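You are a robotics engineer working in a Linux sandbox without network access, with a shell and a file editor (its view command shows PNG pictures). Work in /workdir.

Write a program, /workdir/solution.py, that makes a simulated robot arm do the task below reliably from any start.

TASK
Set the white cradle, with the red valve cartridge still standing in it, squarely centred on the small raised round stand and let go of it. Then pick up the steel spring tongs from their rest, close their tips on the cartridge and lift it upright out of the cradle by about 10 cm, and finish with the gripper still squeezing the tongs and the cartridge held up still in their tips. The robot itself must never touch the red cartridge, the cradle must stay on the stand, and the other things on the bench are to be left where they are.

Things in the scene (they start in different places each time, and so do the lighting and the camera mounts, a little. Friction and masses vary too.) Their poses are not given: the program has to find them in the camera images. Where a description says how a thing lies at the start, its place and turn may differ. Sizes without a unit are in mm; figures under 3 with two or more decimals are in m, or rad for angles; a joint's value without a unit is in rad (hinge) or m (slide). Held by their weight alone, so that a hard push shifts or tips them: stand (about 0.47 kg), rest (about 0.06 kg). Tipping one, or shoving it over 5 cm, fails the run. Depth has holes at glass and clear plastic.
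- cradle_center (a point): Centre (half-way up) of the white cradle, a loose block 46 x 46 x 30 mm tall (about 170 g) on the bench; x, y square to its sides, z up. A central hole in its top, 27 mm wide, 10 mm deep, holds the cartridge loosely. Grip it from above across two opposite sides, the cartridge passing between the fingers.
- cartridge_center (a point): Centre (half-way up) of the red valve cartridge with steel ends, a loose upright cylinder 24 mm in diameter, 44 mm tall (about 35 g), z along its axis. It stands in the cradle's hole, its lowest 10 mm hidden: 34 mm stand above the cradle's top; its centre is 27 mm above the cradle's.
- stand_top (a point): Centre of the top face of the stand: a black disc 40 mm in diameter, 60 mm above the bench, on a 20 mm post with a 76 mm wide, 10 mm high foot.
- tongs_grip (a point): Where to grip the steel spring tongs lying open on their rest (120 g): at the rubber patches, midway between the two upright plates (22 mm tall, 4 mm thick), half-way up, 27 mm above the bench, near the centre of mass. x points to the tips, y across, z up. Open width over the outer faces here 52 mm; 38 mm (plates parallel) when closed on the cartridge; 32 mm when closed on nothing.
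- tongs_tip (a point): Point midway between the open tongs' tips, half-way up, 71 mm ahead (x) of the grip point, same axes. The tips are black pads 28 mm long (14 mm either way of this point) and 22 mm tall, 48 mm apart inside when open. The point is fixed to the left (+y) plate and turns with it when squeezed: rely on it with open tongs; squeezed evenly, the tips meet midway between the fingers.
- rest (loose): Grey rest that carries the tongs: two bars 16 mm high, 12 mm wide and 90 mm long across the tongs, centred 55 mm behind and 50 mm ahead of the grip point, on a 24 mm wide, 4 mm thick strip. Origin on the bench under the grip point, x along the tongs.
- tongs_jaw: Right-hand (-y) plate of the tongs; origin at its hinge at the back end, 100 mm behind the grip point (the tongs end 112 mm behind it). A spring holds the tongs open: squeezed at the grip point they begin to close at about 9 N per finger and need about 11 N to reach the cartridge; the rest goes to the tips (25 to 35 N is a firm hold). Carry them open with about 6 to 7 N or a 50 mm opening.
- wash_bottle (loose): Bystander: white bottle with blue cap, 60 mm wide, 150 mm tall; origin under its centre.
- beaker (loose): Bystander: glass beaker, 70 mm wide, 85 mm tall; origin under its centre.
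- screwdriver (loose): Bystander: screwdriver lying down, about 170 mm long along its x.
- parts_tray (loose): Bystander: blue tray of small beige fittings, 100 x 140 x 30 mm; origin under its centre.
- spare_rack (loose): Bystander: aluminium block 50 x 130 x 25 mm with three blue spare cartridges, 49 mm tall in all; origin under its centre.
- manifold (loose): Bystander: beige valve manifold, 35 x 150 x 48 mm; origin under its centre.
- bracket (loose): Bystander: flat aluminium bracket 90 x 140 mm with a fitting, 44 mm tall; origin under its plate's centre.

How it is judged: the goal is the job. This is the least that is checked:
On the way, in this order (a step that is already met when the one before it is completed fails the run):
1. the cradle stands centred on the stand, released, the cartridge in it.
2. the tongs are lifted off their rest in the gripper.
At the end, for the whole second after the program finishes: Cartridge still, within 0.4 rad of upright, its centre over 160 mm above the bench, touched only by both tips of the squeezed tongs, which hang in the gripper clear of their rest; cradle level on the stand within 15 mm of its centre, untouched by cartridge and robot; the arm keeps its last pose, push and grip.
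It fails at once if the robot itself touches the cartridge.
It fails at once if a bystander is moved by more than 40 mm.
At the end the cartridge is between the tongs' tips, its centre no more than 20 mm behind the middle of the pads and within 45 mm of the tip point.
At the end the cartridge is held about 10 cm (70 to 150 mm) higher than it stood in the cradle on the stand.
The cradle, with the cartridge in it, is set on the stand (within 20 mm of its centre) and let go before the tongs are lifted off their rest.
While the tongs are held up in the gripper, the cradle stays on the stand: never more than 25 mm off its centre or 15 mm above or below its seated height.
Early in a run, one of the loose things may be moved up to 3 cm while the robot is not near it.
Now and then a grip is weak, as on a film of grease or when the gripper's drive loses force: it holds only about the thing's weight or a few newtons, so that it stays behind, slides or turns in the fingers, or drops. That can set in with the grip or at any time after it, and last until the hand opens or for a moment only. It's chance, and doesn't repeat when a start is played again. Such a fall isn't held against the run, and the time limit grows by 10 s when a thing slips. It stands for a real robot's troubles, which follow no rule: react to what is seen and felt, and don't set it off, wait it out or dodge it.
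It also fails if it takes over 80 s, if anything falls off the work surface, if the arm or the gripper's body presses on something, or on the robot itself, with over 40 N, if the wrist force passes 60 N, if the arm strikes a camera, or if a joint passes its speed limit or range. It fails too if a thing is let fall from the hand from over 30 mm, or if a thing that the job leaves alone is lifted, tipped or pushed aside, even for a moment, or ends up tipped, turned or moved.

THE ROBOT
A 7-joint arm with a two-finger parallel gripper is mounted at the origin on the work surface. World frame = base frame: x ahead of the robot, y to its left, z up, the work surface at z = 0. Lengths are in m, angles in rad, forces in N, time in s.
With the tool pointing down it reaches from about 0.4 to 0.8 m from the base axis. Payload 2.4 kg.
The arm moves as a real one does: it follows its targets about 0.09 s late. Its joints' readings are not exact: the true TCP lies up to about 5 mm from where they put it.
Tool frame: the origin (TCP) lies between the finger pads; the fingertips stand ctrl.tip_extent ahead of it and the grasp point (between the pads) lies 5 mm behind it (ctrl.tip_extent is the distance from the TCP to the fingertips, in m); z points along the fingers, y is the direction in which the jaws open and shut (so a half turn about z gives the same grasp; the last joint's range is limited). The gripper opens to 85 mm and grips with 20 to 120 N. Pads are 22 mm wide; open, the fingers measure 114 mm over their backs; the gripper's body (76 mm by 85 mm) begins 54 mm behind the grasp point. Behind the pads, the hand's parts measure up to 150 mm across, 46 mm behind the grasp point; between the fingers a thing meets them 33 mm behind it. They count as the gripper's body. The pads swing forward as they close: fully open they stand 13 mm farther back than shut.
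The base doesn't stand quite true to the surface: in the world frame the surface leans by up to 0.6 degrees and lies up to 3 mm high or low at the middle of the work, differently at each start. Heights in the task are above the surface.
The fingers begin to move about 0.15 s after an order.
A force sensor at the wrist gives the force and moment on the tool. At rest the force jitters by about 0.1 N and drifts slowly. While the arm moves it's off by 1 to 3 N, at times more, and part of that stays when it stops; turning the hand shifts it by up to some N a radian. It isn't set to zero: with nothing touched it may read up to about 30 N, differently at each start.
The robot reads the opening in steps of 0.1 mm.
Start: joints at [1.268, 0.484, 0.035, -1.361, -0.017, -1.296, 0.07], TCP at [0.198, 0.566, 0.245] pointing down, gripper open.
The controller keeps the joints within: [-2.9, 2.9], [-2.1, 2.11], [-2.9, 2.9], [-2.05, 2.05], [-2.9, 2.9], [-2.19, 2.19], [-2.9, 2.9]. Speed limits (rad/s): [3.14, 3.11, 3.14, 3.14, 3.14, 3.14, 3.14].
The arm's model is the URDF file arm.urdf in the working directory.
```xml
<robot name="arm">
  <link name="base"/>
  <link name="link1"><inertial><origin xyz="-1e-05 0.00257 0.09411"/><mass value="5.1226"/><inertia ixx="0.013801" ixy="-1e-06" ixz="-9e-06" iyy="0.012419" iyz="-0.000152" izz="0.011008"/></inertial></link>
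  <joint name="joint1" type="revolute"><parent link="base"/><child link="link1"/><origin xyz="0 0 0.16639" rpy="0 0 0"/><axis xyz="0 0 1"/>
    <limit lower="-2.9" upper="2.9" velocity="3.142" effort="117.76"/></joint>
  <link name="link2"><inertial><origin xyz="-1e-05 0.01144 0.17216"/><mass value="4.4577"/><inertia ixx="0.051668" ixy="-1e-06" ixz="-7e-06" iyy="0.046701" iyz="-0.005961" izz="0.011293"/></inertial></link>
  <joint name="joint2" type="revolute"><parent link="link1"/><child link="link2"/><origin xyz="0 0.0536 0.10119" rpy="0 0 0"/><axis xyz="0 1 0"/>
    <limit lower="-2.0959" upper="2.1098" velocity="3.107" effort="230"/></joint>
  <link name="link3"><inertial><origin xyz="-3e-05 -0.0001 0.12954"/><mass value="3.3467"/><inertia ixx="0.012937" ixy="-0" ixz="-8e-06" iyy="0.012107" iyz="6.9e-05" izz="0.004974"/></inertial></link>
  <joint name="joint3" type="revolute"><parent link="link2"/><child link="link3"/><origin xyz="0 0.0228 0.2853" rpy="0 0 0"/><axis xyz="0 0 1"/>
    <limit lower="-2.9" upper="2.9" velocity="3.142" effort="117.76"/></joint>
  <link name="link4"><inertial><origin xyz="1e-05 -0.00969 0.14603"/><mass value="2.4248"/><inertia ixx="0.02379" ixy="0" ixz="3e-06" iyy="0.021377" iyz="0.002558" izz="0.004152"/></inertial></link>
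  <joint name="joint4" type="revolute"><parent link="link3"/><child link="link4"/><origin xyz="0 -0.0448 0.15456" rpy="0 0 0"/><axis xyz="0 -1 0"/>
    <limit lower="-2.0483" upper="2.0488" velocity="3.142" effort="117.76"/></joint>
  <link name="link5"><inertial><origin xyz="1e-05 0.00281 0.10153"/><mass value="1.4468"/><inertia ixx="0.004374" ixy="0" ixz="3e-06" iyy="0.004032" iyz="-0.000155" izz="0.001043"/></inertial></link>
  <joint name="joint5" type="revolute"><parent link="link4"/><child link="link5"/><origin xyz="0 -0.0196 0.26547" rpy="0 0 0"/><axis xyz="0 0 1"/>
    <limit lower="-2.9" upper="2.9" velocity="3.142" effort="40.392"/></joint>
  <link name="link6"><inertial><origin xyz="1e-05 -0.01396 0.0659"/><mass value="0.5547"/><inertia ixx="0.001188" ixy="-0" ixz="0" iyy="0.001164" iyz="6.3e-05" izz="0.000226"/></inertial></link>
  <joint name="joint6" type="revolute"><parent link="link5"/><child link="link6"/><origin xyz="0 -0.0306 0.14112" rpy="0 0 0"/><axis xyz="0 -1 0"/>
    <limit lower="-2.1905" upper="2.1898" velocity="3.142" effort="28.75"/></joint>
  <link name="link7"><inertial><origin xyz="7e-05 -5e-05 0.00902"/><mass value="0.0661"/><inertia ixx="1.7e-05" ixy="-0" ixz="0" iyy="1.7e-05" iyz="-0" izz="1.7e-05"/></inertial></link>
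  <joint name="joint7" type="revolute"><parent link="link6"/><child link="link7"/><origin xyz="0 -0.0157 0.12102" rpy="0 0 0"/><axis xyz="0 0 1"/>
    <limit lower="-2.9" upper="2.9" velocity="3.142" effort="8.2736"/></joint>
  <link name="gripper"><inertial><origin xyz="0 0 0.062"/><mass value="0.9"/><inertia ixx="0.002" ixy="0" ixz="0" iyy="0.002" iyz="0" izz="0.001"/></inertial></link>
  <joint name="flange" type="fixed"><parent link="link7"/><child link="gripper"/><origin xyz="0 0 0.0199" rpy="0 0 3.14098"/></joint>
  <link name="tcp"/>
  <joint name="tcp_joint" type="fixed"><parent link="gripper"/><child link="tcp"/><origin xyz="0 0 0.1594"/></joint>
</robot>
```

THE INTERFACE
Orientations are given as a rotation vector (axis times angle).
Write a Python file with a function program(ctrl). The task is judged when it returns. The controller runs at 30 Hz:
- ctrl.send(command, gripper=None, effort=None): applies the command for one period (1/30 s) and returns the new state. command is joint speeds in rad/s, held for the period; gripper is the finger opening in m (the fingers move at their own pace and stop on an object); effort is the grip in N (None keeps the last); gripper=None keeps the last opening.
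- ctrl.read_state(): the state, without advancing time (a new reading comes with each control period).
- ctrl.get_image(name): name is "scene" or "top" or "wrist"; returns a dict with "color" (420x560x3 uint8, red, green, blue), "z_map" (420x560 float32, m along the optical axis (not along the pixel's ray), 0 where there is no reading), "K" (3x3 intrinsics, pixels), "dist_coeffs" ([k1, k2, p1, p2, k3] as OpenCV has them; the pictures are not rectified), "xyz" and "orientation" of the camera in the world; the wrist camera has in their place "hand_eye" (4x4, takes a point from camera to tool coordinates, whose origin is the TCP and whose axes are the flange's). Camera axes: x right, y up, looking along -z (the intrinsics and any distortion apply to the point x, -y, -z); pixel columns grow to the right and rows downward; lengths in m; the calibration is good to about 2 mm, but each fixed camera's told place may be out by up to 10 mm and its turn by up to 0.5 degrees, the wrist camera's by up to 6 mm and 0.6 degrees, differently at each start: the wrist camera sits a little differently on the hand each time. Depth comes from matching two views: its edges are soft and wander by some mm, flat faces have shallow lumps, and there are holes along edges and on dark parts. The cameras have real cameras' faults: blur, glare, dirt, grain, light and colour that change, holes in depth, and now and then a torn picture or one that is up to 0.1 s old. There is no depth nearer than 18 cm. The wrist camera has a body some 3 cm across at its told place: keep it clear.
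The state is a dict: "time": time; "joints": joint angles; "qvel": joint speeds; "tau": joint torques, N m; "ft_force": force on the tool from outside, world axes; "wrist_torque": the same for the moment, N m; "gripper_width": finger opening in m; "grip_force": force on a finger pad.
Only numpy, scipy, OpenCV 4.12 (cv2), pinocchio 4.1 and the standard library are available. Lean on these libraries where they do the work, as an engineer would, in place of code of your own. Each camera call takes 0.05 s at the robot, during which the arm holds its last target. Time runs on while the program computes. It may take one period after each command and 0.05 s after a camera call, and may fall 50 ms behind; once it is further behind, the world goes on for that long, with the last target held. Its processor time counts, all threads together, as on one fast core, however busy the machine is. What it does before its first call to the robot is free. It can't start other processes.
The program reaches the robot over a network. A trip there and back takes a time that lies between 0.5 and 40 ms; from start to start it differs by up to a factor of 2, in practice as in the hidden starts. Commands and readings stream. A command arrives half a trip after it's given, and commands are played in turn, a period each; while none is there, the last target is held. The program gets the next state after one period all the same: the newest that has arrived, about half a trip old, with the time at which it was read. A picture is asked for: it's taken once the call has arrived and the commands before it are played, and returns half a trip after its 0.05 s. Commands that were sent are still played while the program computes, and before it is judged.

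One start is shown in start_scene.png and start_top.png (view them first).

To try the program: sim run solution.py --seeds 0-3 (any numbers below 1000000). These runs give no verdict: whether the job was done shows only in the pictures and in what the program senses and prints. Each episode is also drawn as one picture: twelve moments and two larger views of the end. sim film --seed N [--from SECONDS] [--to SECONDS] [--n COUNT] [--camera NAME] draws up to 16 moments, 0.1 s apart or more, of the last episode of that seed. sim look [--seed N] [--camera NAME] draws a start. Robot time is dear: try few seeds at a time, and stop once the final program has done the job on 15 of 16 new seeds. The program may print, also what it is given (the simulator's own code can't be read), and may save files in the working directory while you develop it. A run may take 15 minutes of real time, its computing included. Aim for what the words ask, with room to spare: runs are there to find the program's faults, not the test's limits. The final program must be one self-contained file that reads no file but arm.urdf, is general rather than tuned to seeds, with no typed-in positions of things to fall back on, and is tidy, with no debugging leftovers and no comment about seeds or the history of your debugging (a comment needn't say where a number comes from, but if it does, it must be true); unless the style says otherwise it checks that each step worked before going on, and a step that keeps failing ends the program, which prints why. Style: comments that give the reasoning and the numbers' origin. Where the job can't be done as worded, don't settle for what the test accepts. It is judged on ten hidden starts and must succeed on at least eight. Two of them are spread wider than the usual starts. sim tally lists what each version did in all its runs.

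```bash
cd /workdir; ls -la; cat arm.urdf | head -80; sim --help; nproc; python -V; pip list 2>/dev/null
```

View /workdir/start_scene.png

View /workdir/start_top.png

```text
total 548
drwxr-xr-x  3 agent agent   4096 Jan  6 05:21 .
drwxr-xr-x 23 root  root    4096 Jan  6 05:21 ..
-rw-r--r--  1 agent agent   3470 Jan  1  1970 arm.urdf
drwxr-xr-x  2 agent agent   4096 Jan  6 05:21 pics
-rw-r--r--  1 agent agent 333493 Jan  1  1970 start_scene.png
-rw-r--r--  1 agent agent 204889 Jan  1  1970 start_top.png
<robot name="arm">
  <link name="base"/>
  <link name="link1"><inertial><origin xyz="-1e-05 0.00257 0.09411"/><mass value="5.1226"/><inertia ixx="0.013801" ixy="-1e-06" ixz="-9e-06" iyy="0.012419" iyz="-0.000152" izz="0.011008"/></inertial></link>
  <joint name="joint1" type="revolute"><parent link="base"/><child link="link1"/><origin xyz="0 0 0.16639" rpy="0 0 0"/><axis xyz="0 0 1"/>
    <limit lower="-2.9" upper="2.9" velocity="3.142" effort="117.76"/></joint>
  <link name="link2"><inertial><origin xyz="-1e-05 0.01144 0.17216"/><mass value="4.4577"/><inertia ixx="0.051668" ixy="-1e-06" ixz="-7e-06" iyy="0.046701" iyz="-0.005961" izz="0.011293"/></inertial></link>
  <joint name="joint2" type="revolute"><parent link="link1"/><child link="link2"/><origin xyz="0 0.0536 0.10119" rpy="0 0 0"/><axis xyz="0 1 0"/>
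    <limit lower="-2.0959" upper="2.1098" velocity="3.107" effort="230"/></joint>
  <link name="link3"><inertial><origin xyz="-3e-05 -0.0001 0.12954"/><mass value="3.3467"/><inertia ixx="0.012937" ixy="-0" ixz="-8e-06" iyy="0.012107" iyz="6.9e-05" izz="0.004974"/></inertial></link>
  <joint name="joint3" type="revolute"><parent link="link2"/><child link="link3"/><origin xyz="0 0.0228 0.2853" rpy="0 0 0"/><axis xyz="0 0 1"/>
    <limit lower="-2.9" upper="2.9" velocity="3.142" effort="117.76"/></joint>
  <link name="link4"><inertial><origin xyz="1e-05 -0.00969 0.14603"/><mass value="2.4248"/><inertia ixx="0.02379" ixy="0" ixz="3e-06" iyy="0.021377" iyz="0.002558" izz="0.004152"/></inertial></link>
  <joint name="joint4" type="revolute"><parent link="link3"/><child link="link4"/><origin xyz="0 -0.0448 0.15456" rpy="0 0 0"/><axis xyz="0 -1 0"/>
    <limit lower="-2.0483" upper="2.0488" velocity="3.142" effort="117.76"/></joint>
  <link name="link5"><inertial><origin xyz="1e-05 0.00281 0.10153"/><mass value="1.4468"/><inertia ixx="0.004374" ixy="0" ixz="3e-06" iyy="0.004032" iyz="-0.000155" izz="0.001043"/></inertial></link>
  <joint name="joint5" type="revolute"><parent link="link4"/><child link="link5"/><origin xyz="0 -0.0196 0.26547" rpy="0 0 0"/><axis xyz="0 0 1"/>
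    <limit lower="-2.9" upper="2.9" velocity="3.142" effort="40.392"/></joint>
  <link name="link6"><inertial><origin xyz="1e-05 -0.01396 0.0659"/><mass value="0.5547"/><inertia ixx="0.001188" ixy="-0" ixz="0" iyy="0.001164" iyz="6.3e-05" izz="0.000226"/></inertial></link>
  <joint name="joint6" type="revolute"><parent link="link5"/><child link="link6"/><origin xyz="0 -0.0306 0.14112" rpy="0 0 0"/><axis xyz="0 -1 0"/>
    <limit lower="-2.1905" upper="2.1898" velocity="3.142" effort="28.75"/></joint>
  <link name="link7"><inertial><origin xyz="7e-05 -5e-05 0.00902"/><mass value="0.0661"/><inertia ixx="1.7e-05" ixy="-0" ixz="0" iyy="1.7e-05" iyz="-0" izz="1.7e-05"/></inertial></link>
  <joint name="joint7" type="revolute"><parent link="link6"/><child link="link7"/><origin xyz="0 -0.0157 0.12102" rpy="0 0 0"/><axis xyz="0 0 1"/>
    <limit lower="-2.9" upper="2.9" velocity="3.142" effort="8.2736"/></joint>
  <link name="gripper"><inertial><origin xyz="0 0 0.062"/><mass value="0.9"/><inertia ixx="0.002" ixy="0" ixz="0" iyy="0.002" iyz="0" izz="0.001"/></inertial></link>
  <joint name="flange" type="fixed"><parent link="link7"/><child link="gripper"/><origin xyz="0 0 0.0199" rpy="0 0 3.14098"/></joint>
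  <link name="tcp"/>
  <joint name="tcp_joint" type="fixed"><parent link="gripper"/><child link="tcp"/><origin xyz="0 0 0.1594"/></joint>
</robot>usage: sim [-h] {run,look,film,tally} ...

positional arguments:
  {run,look,film,tally}

options:
  -h, --help            show this help message and exit
4
Python 3.13.15
```

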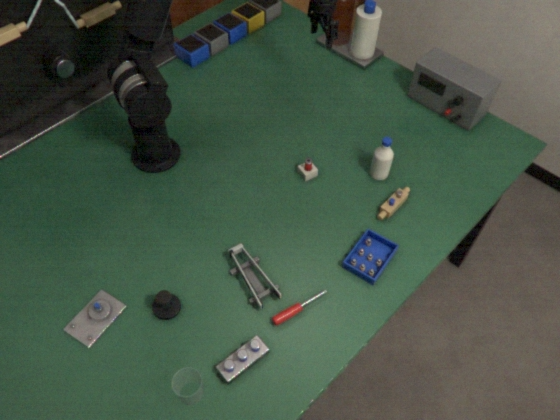

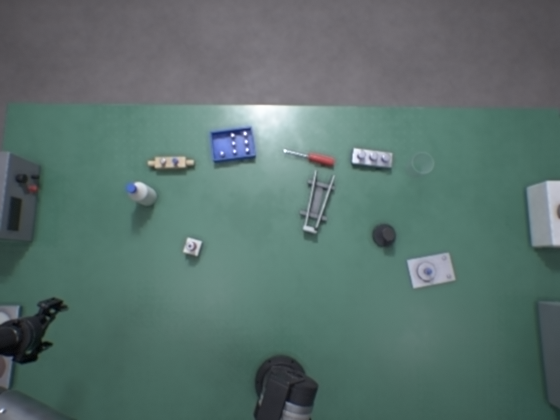

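```bash
cd /workdir; sim run --help; sim look --help; sim film --help; sim tally --help; ls pics; python -c "import cv2,scipy,pinocchio;print(cv2.__version__,scipy.__version__)"; python -c "import matplotlib"
```

```bash
cd /workdir; for s in 1 2 3 4 5 6; do sim look --seed $s --camera top; done; ls pics
```

```text
usage: sim run [-h] [--seeds SEEDS] [--film] program

positional arguments:
  program

options:
  -h, --help     show this help message and exit
  --seeds SEEDS
  --film
usage: sim look [-h] [--seed SEED] [--camera CAMERA]

options:
  -h, --help       show this help message and exit
  --seed SEED
  --camera CAMERA
usage: sim film [-h] [--seed SEED] [--from START] [--to STOP] [--n N]
                [--camera CAMERA]

options:
  -h, --help       show this help message and exit
  --seed SEED
  --from START
  --to STOP
  --n N
  --camera CAMERA
usage: sim tally [-h] [program]

positional arguments:
  program

options:
  -h, --help  show this help message and exit
4.12.0 1.16.1
Traceback (most recent call last):
  File "<string>", line 1, in <module>
    import matplotlib
ModuleNotFoundError: No module named 'matplotlib'
```

```text
picture: /workdir/pics/look_1.png
picture: /workdir/pics/look_2.png
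picture: /workdir/pics/look_3.png
picture: /workdir/pics/look_4.png
picture: /workdir/pics/look_5.png
picture: /workdir/pics/look_6.png
look_1.png
look_2.png
look_3.png
look_4.png
look_5.png
look_6.png
```

```bash
cd /workdir; python -c "
import cv2,numpy as np
im=[cv2.imread(f'pics/look_{i}.png') for i in range(1,7)]
print(im[0].shape)
cv2.imwrite('pics/m.png',np.vstack([np.hstack(im[:3]),np.hstack(im[3:])]))"; sim look --seed 1 --camera wrist
```

View /workdir/pics/m.png

View /workdir/pics/look_1.png

```text
(420, 560, 3)
picture: /workdir/pics/look_7.png
```

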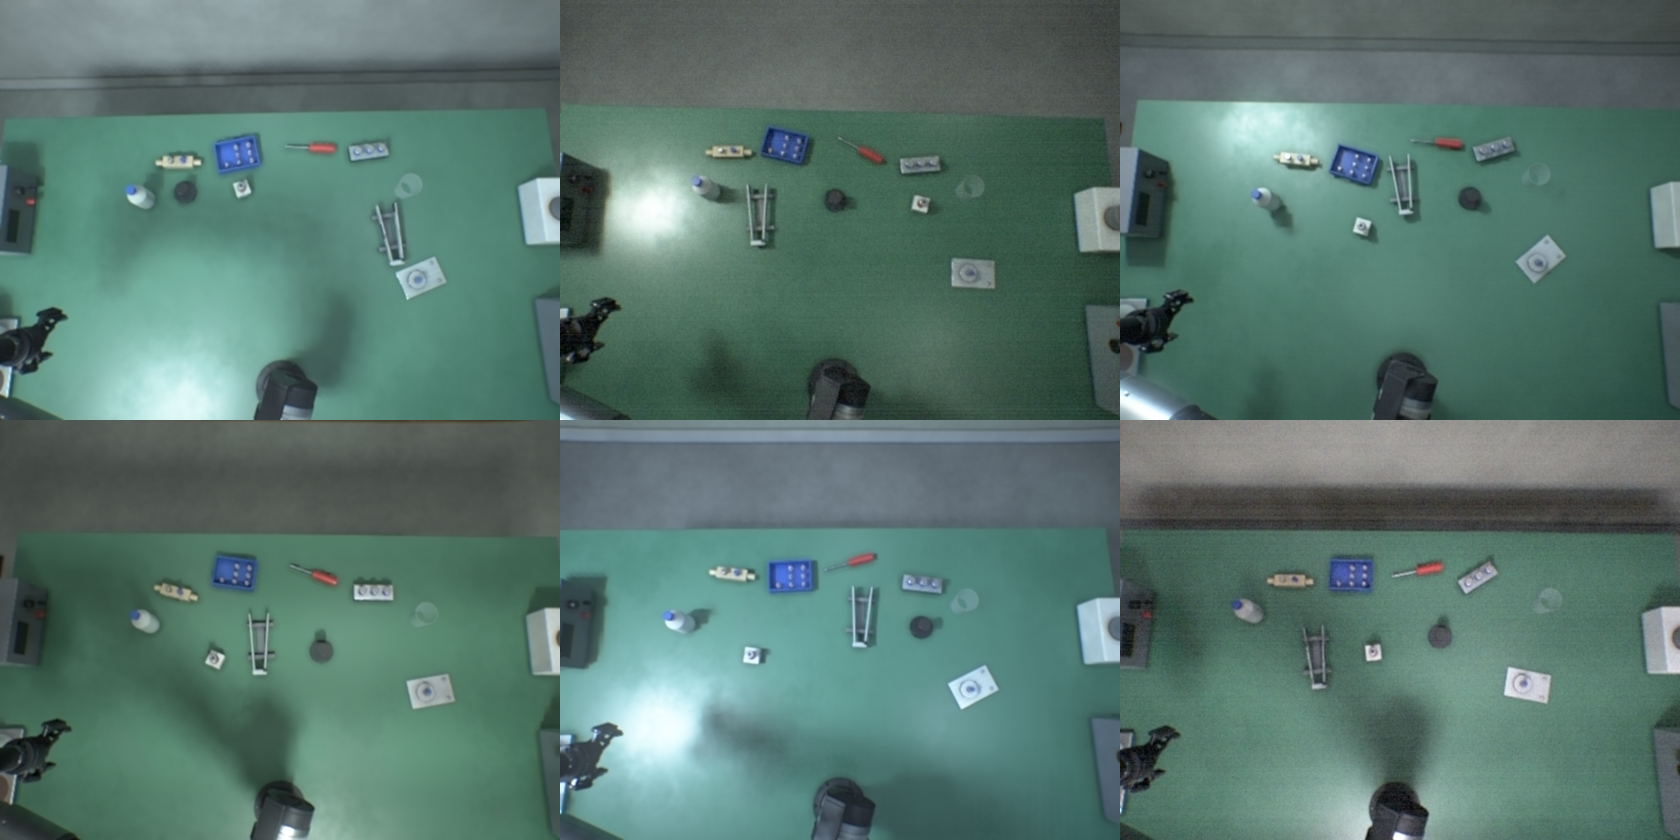

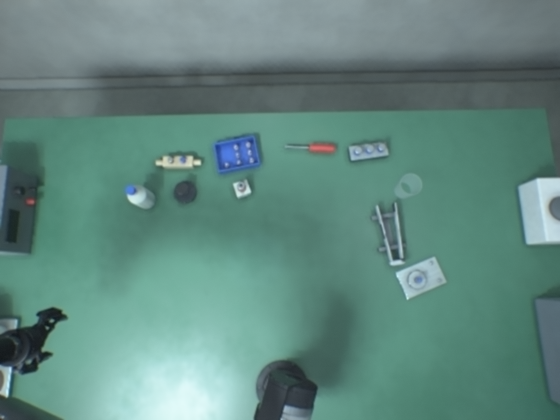

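```bash
cd /workdir; mkdir -p data; cat > grab.py <<'E'
import numpy as np, pickle, time
def program(ctrl):
    d={n:ctrl.get_image(n) for n in("scene","top","wrist")}
    s=ctrl.read_state(); d['s']=s
    print(s, ctrl.tip_extent, [a for a in dir(ctrl) if a[0]!='_'])
    for n in("scene","top","wrist"):
        print(n,{k:v for k,v in d[n].items() if k not in('color','z_map')})
    pickle.dump(d,open('data/g0.pkl','wb'))
E
sim run grab.py --seeds 1; ls data
```

View /workdir/pics/look_7.png

```text
seed 1: ran (1.5 s)
  peaks (forces smoothed over 0.04 s; joint_speed as a share of its limit): {'wrist_N': 0.03, 'joint_speed': 0.0}
  printed:
    {'time': 0.1917, 'joints': array([ 1.26771302,  0.4845271 ,  0.03537222, -1.361881  , -0.016992  ,
           -1.29651055,  0.07009936]), 'qvel': array([ 0.00013514,  0.00145614, -0.00115421,  0.00303043, -0.00086174,
            0.00010849,  0.00193409]), 'tau': array([-2.94964709e-01, -3.92558837e+01, -1.65704196e+00,  1.42274397e+01,
           -6.36154442e-01, -3.63634641e-03, -7.99039668e-03]), 'ft_force': array([  1.74139483, -10.56284192,  -4.91552913]), 'wrist_torque': array([-0.12192352,  0.03792007, -0.12299331]), 'grip_force': 0.0, 'gripper_width': 0.085432} 0.014 ['IKError', 'get_image', 'read_state', 'send', 'tip_extent']
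    scene {'K': array([[517.88333333,   0.        , 274.71666667],
           [  0.        , 517.88333333, 230.15      ],
           [  0.        ,   0.        ,   1.        ]]), 'dist_coeffs': array([0.0107, 0.    , 0.    , 0.    , 0.    ]), 'xyz': array([ 1.08116544, -0.6062833 ,  1.23453076]), 'orientation': array([0.58633948, 0.22193176, 0.7046602 ])}
    top {'K': array([[372.89,   0.  , 279.5 ],
           [  0.  , 372.89, 209.5 ],
           [  0.  ,   0.  ,   1.  ]]), 'dist_coeffs': array([-0.05,  0.06,  0.  ,  0.  ,  0.  ]), 'xyz': array([0.33357704, 0.00559045, 1.21147201]), 'orientation': array([ 0.13931931, -0.1321537 , -1.58681223])}
    wrist {'K': array([[378.35 ,   0.   , 280.375],
           [  0.   , 378.175, 209.85 ],
           [  0.   ,   0.   ,   1.   ]]), 'dist_coeffs': array([-0.028 ,  0.0185,  0.    ,  0.    ,  0.    ]), 'hand_eye': array([[ 8.62516603e-05,  9.63066451e-01,  2.69263816e-01,
             6.75674789e-02],
           [ 9.99999253e-01,  2.45125140e-04, -1.19705425e-03,
            -1.98920026e-02],
           [-1.21884612e-03,  2.69263719e-01, -9.63065711e-01,
            -1.27750705e-01],
           [ 0.00000000e+00,  0.00000000e+00,  0.00000000e+00,
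             1.00000000e+00]])}
1 run
g0.pkl
```

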